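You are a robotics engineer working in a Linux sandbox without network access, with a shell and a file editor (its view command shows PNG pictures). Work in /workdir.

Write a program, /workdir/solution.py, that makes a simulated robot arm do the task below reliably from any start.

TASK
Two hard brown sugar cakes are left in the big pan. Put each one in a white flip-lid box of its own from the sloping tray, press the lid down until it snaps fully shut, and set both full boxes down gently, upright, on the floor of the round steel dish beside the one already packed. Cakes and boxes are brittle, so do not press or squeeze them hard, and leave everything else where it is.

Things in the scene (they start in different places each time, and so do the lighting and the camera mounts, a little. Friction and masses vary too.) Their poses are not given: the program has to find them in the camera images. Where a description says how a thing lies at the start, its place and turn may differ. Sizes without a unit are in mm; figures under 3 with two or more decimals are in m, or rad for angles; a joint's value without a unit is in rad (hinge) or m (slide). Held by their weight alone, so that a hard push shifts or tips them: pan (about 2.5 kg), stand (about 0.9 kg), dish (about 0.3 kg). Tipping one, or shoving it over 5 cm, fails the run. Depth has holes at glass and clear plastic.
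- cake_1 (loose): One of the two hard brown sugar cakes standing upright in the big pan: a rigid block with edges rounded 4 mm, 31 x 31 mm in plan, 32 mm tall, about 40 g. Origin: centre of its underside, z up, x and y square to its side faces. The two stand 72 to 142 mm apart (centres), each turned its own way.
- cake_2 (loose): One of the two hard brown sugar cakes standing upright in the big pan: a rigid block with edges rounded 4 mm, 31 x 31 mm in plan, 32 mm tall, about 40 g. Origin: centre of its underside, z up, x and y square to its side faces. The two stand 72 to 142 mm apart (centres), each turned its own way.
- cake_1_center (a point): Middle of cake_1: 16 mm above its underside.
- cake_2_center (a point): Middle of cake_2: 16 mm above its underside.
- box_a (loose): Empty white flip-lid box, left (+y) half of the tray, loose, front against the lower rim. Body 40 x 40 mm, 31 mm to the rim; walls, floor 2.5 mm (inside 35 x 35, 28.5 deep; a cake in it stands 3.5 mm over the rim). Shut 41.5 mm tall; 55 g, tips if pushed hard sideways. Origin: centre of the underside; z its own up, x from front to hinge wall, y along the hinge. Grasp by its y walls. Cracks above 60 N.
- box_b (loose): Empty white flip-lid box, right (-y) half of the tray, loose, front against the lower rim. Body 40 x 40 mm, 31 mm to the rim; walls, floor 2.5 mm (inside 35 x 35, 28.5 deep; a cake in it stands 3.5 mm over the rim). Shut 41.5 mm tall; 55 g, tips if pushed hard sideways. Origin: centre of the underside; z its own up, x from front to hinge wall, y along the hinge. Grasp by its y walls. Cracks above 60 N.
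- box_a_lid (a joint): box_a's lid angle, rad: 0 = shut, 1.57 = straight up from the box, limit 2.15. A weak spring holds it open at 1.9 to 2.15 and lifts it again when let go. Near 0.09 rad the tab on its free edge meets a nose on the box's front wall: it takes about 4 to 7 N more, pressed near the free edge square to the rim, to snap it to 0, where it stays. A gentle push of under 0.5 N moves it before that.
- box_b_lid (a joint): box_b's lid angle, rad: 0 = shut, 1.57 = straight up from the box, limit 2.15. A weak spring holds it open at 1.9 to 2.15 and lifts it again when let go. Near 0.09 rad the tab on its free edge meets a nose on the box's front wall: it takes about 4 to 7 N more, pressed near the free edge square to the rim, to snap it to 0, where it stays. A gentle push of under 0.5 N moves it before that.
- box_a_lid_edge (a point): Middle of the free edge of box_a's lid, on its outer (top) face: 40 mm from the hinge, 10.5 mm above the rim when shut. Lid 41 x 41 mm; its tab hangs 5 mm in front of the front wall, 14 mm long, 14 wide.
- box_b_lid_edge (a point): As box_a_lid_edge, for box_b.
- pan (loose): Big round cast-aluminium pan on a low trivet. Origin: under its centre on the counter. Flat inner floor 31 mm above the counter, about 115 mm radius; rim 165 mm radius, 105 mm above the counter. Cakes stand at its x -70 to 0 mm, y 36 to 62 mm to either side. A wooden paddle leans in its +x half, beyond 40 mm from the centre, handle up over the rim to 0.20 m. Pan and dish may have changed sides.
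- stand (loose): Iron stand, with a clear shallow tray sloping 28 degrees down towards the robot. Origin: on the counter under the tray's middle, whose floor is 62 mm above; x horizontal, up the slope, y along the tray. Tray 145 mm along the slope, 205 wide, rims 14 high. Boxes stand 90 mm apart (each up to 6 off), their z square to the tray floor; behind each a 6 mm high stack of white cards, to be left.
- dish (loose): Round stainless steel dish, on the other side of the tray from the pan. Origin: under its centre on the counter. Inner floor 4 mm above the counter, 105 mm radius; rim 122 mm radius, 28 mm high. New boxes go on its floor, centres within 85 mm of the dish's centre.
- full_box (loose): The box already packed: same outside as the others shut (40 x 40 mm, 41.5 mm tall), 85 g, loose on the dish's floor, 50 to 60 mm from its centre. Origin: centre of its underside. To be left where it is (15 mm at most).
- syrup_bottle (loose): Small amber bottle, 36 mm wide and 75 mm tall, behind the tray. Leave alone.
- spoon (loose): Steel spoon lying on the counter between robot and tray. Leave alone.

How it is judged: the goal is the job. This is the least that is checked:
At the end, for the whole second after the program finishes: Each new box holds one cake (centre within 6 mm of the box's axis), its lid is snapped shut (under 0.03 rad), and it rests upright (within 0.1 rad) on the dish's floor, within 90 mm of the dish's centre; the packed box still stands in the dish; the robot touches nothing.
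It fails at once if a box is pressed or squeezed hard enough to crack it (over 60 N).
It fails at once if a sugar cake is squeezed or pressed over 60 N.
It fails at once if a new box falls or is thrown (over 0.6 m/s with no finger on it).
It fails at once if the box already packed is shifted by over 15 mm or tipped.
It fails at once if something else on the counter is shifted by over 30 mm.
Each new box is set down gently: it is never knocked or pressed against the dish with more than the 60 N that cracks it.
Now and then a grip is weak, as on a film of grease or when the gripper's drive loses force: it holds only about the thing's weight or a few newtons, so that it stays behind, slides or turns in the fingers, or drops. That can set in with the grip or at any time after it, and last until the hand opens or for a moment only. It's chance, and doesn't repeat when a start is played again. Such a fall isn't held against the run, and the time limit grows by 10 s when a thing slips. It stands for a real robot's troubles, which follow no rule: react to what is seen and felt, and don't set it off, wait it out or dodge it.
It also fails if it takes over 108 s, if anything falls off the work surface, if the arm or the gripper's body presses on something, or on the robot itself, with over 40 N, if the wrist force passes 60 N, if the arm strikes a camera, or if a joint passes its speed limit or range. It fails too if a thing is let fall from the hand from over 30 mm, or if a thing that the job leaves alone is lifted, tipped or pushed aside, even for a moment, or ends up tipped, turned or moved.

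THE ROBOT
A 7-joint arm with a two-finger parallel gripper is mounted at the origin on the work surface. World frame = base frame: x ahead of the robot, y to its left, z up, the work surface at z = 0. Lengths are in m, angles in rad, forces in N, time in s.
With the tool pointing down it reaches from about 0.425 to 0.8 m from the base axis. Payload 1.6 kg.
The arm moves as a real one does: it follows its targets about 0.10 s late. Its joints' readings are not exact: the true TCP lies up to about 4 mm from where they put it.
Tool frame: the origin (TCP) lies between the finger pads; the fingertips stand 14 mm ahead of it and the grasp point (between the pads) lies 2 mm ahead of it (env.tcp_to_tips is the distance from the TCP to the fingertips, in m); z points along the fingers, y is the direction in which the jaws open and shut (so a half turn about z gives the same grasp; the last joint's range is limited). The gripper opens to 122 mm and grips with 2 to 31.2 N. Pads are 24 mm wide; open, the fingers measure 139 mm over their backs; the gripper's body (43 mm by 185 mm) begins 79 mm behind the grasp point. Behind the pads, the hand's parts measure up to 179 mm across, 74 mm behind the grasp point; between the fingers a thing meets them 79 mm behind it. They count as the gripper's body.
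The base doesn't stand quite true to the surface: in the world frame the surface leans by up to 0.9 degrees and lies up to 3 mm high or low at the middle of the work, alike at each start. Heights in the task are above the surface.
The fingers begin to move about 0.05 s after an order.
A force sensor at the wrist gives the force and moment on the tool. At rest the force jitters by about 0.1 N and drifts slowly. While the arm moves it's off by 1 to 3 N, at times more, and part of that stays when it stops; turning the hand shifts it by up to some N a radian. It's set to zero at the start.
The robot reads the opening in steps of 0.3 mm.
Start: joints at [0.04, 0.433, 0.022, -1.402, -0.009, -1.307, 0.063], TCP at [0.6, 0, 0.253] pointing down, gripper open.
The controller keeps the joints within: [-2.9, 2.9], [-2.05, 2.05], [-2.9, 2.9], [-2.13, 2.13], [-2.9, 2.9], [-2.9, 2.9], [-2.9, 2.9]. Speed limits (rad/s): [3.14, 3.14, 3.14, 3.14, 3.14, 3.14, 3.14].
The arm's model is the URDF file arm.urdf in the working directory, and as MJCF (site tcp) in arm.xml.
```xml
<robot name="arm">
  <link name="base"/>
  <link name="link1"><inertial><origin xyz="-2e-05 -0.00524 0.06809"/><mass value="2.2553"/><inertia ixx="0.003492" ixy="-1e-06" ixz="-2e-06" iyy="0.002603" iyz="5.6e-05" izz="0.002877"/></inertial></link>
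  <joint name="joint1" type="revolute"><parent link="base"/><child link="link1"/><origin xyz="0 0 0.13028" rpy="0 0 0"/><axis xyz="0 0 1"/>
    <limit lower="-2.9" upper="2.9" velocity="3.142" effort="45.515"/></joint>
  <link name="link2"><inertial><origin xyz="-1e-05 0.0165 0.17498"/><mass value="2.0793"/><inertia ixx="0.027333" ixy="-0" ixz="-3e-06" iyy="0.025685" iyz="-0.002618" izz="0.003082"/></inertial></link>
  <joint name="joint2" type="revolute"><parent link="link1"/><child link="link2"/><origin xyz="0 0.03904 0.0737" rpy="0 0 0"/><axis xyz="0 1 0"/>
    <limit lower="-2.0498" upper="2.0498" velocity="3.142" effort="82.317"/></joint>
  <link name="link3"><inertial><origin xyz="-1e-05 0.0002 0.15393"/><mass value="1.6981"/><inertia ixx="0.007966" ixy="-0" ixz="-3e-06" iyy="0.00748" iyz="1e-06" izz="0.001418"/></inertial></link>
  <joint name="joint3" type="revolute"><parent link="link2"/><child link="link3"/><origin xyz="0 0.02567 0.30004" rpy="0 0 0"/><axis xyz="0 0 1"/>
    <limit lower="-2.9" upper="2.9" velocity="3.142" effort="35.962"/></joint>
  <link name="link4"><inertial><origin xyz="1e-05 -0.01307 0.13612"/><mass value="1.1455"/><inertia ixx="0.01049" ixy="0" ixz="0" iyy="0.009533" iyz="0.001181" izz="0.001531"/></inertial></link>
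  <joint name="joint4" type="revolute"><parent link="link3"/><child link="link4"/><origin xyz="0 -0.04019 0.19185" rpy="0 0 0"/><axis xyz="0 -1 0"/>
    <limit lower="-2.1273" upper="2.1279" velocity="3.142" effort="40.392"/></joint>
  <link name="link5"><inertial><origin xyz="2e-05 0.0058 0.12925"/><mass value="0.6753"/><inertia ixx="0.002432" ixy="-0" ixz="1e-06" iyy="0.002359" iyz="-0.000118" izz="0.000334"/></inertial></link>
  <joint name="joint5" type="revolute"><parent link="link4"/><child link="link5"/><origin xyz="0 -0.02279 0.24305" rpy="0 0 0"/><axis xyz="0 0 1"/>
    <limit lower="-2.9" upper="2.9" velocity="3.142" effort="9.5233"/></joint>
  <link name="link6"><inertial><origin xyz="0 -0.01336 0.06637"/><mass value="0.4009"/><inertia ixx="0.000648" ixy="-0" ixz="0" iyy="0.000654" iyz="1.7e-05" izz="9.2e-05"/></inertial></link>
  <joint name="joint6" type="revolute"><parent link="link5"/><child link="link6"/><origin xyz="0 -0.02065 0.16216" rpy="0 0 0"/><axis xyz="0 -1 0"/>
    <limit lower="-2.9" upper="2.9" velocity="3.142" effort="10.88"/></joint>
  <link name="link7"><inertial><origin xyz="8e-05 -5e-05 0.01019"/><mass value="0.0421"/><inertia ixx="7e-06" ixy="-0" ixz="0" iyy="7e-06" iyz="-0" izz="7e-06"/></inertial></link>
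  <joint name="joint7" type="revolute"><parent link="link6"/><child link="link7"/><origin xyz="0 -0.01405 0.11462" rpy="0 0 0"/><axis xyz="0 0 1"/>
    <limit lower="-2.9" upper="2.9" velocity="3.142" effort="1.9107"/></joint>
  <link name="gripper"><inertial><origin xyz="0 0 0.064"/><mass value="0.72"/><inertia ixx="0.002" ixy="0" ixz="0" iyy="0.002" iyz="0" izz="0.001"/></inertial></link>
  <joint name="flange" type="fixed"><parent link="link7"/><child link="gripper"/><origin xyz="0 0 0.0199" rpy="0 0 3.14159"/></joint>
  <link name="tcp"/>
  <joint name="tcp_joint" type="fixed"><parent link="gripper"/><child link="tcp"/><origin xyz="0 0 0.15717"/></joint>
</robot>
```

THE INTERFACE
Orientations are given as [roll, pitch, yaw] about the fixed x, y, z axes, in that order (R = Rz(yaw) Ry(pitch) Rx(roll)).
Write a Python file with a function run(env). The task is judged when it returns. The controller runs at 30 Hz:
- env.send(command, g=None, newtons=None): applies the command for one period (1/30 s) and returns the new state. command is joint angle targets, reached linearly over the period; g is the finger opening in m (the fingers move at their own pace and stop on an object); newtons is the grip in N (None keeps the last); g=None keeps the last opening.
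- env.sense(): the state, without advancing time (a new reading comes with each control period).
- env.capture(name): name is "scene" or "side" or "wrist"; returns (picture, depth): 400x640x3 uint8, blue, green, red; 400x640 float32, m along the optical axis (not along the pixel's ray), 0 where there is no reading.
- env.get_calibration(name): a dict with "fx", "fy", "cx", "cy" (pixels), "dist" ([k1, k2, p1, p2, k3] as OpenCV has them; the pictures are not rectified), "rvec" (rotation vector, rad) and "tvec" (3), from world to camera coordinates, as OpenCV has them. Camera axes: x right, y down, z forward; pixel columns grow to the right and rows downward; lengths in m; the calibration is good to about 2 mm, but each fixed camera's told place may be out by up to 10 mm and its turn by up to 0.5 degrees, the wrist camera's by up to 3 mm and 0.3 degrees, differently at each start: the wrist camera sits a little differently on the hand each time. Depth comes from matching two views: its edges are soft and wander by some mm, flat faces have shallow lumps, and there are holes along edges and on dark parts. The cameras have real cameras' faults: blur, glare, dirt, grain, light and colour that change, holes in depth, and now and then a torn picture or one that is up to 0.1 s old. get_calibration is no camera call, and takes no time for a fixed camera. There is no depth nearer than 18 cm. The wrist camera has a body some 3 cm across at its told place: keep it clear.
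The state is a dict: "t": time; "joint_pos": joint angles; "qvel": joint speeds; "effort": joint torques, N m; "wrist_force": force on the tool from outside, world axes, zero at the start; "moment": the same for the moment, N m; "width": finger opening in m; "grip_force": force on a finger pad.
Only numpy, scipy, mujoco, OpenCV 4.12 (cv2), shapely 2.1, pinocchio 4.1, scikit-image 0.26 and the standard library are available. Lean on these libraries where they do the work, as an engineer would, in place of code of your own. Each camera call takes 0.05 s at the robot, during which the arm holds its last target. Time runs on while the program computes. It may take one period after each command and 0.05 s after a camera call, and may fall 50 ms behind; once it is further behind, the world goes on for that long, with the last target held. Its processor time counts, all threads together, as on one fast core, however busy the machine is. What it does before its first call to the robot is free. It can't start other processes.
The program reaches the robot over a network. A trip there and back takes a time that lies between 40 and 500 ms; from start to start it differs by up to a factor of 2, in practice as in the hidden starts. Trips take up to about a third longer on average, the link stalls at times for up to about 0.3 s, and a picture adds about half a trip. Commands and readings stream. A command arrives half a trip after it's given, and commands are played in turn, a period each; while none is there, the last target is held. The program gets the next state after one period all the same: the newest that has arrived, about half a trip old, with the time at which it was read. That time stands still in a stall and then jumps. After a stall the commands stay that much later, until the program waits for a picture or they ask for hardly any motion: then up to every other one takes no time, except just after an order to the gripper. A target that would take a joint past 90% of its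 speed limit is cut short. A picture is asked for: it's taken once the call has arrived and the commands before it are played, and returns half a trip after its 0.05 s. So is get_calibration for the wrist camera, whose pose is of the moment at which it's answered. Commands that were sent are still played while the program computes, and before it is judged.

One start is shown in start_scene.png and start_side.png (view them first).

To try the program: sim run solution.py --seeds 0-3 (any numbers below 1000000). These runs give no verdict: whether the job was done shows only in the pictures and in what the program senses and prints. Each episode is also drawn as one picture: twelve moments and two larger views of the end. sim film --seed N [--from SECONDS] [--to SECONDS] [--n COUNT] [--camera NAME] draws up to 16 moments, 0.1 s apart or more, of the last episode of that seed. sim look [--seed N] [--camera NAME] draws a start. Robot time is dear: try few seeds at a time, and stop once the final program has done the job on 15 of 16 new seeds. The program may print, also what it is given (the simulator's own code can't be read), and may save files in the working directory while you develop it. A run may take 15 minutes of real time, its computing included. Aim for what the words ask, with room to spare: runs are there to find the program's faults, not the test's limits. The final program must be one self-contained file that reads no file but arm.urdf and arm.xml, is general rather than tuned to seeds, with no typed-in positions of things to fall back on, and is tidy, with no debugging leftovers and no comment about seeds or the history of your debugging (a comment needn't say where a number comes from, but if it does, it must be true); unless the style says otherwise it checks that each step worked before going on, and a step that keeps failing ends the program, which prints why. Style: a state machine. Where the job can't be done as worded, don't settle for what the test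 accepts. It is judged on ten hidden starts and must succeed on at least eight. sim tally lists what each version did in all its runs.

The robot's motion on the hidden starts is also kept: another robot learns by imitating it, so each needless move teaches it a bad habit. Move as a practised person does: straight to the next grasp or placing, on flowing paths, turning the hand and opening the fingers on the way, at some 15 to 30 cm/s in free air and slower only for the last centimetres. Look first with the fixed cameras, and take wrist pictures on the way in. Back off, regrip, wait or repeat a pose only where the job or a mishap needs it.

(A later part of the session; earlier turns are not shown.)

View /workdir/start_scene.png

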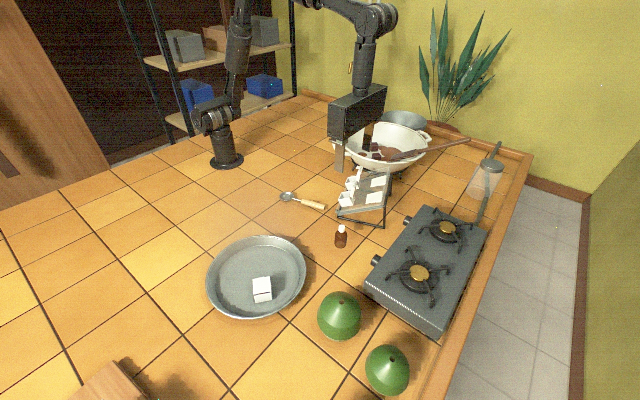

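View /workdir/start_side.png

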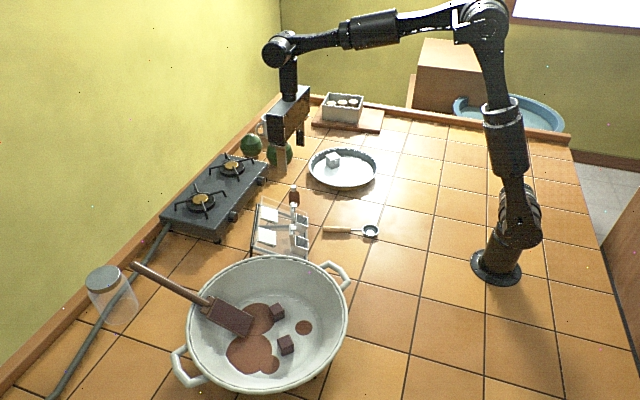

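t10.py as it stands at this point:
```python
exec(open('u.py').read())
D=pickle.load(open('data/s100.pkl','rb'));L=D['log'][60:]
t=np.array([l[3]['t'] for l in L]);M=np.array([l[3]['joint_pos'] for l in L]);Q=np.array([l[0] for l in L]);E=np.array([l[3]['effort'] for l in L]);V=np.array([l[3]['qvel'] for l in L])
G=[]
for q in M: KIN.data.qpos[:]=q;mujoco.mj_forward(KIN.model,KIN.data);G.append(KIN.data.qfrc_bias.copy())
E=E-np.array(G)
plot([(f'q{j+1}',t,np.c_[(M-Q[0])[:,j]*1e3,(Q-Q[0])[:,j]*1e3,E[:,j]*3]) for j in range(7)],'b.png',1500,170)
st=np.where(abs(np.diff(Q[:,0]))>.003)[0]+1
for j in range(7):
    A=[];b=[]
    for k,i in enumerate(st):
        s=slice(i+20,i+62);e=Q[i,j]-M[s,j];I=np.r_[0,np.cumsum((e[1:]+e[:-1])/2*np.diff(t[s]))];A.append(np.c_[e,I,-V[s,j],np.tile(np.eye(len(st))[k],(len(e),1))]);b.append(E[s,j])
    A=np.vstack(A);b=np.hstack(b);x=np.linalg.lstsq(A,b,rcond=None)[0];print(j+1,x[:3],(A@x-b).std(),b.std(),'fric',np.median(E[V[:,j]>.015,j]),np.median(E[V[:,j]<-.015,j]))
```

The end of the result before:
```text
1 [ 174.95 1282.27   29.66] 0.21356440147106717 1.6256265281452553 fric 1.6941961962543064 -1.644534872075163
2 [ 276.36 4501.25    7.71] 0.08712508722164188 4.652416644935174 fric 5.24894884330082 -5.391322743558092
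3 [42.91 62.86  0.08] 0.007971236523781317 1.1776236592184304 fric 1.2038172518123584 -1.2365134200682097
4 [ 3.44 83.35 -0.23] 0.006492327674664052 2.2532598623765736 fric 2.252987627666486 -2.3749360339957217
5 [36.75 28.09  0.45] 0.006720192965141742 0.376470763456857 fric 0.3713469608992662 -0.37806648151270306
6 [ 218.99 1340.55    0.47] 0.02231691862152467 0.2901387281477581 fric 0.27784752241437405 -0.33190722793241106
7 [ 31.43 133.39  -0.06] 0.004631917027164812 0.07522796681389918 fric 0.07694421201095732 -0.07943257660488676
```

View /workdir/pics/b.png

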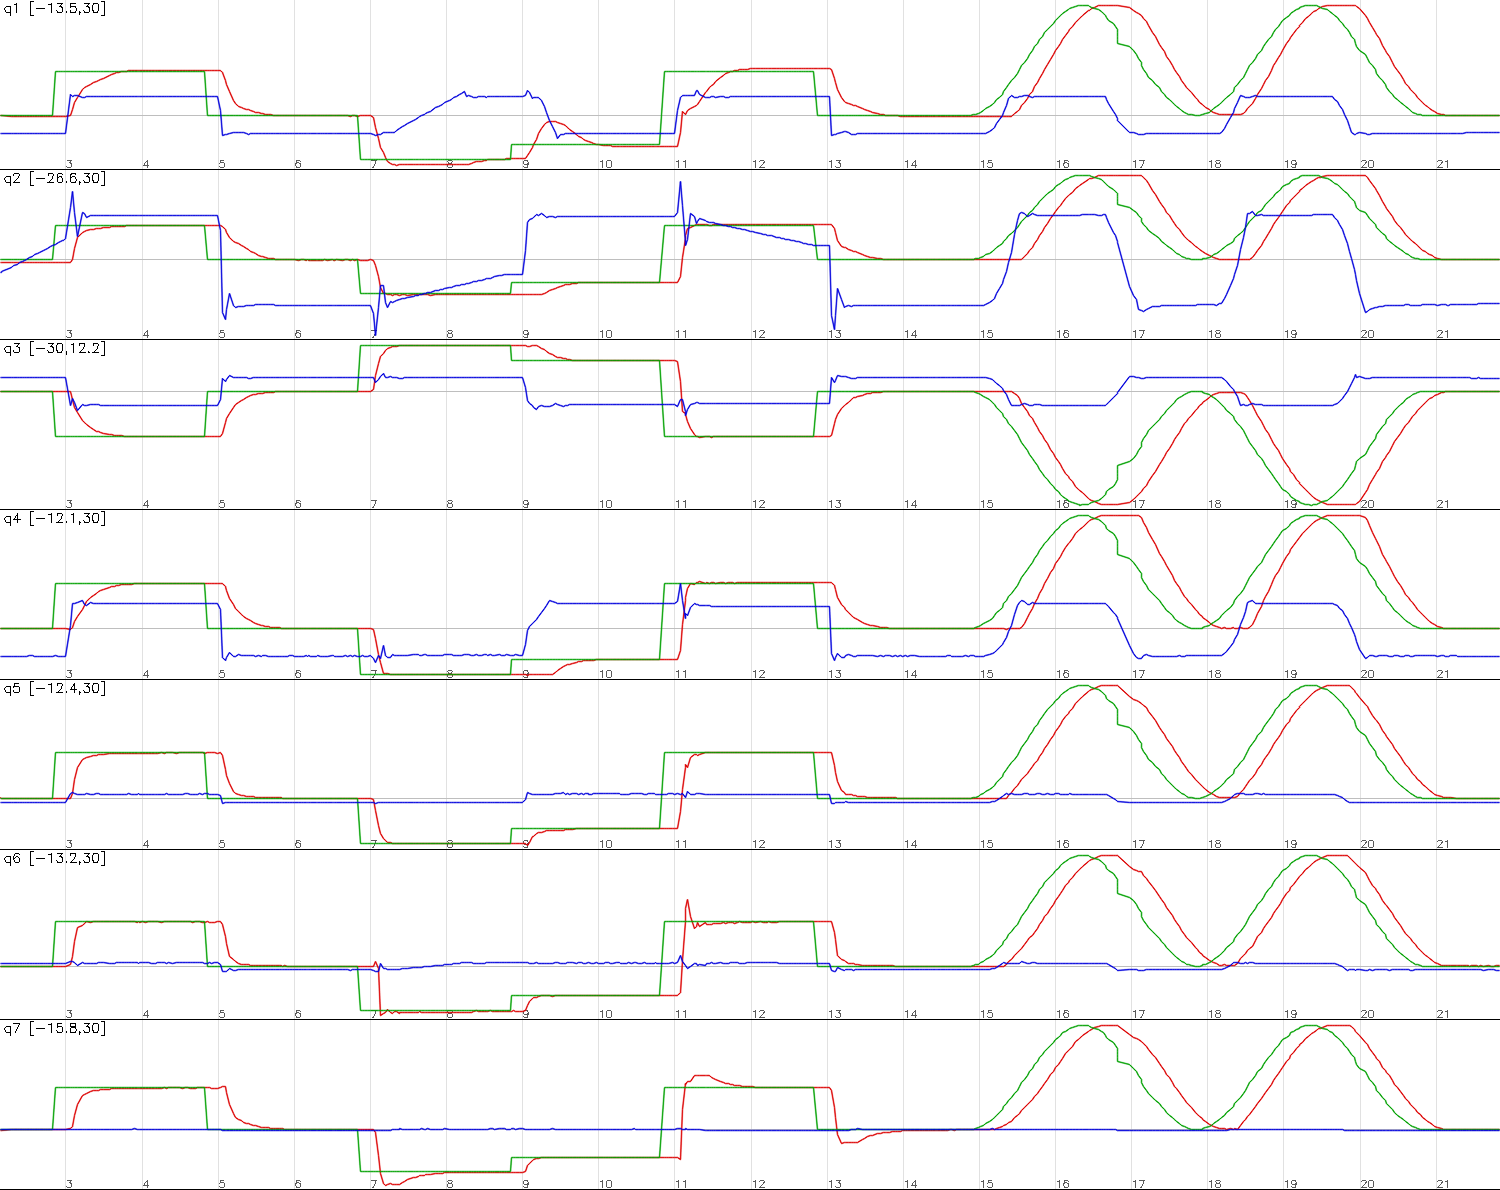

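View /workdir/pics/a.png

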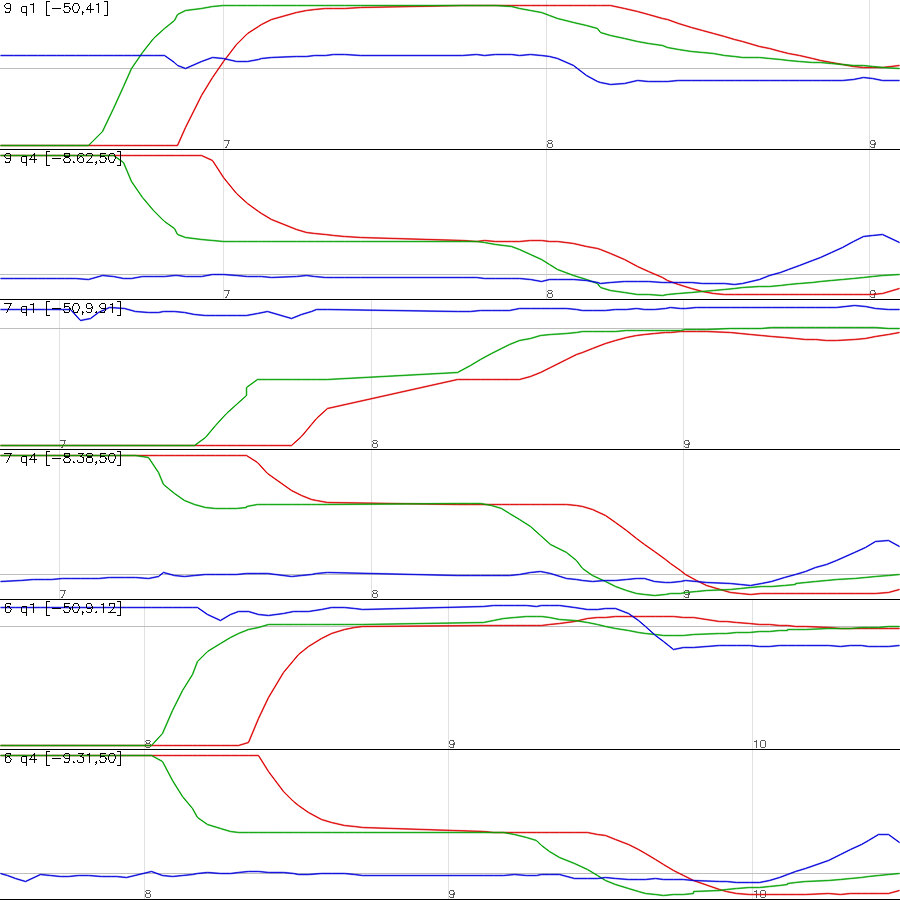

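```bash
cd /workdir; cat > t12.py <<'E'
exec(open('u.py').read())
L=pickle.load(open('data/s100.pkl','rb'))['log'][60:]
t=np.array([l[3]['t'] for l in L]);M=np.array([l[3]['joint_pos'] for l in L]);Q=np.array([l[0] for l in L]);M=(M-Q[0])*1e3;Q=(Q-Q[0])*1e3
tc=np.arange(len(t))/30;tc+=np.median(t-tc);T=np.arange(t[0],t[-1],.005)
def sim(p,j):
    a,tau,d,f=p;r=np.interp(T-d,tc,Q[:,j]);q=0;I=a*(1 if j==2 else -1);rf=0;o=[]
    for x in r:
        rf+=(x-rf)*.005/f;q=min(max(q,rf+I-a),rf+I+a);I+=(rf-q)*.005/tau;o.append(q)
    return np.interp(t,T,o)
for j in range(7):
    r=least_squares(lambda p:(sim(p,j)-M[:,j])[t>4.5],[4,.2,.2,.04],bounds=([0,.05,0,.006],[20,1,.5,.3]),diff_step=.01,loss='soft_l1',f_scale=.3);print(j+1,r.x,r.fun.std())
for s in (3,4,8):
    L=load(s)['log'];M=np.array([l[3]['joint_pos'] for l in L]);E=np.array([l[3]['effort'] for l in L]);V=np.array([l[3]['qvel'] for l in L]);G=[]
    for q in M: KIN.data.qpos[:]=q;mujoco.mj_forward(KIN.model,KIN.data);G.append(KIN.data.qfrc_bias.copy())
    E=E-G;print(np.array([[np.median(E[(sg*V[:,j]>.02),j]) for j in range(7)] for sg in(1,-1)]))
E
python t12.py
```

```text
1 [2.28 0.25 0.21 0.09] 1.7167789021750393
2 [5.4  0.23 0.24 0.04] 0.8047434640640101
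3 [2.42 0.27 0.2  0.08] 0.619599215389449
4 [4.45 0.24 0.23 0.05] 0.6207315975424689
5 [0.71 0.38 0.21 0.07] 0.6048222788942734
6 [0.46 0.43 0.23 0.06] 0.9556131724811515
7 [0.52 0.43 0.25 0.03] 1.4164927868127142
[[ 1.7   6.22  1.24  2.22  0.36  0.29  0.08]
 [-1.62 -6.1  -1.3  -2.25 -0.38 -0.36 -0.08]]
[[ 1.72  5.95  1.23  2.24  0.36  0.31  0.08]
 [-1.63 -6.1  -1.37 -2.19 -0.39 -0.36 -0.08]]
[[ 1.65  6.49  1.25  2.31  0.36  0.3   0.08]
 [-1.65 -6.28 -1.28 -2.27 -0.38 -0.36 -0.08]]
```

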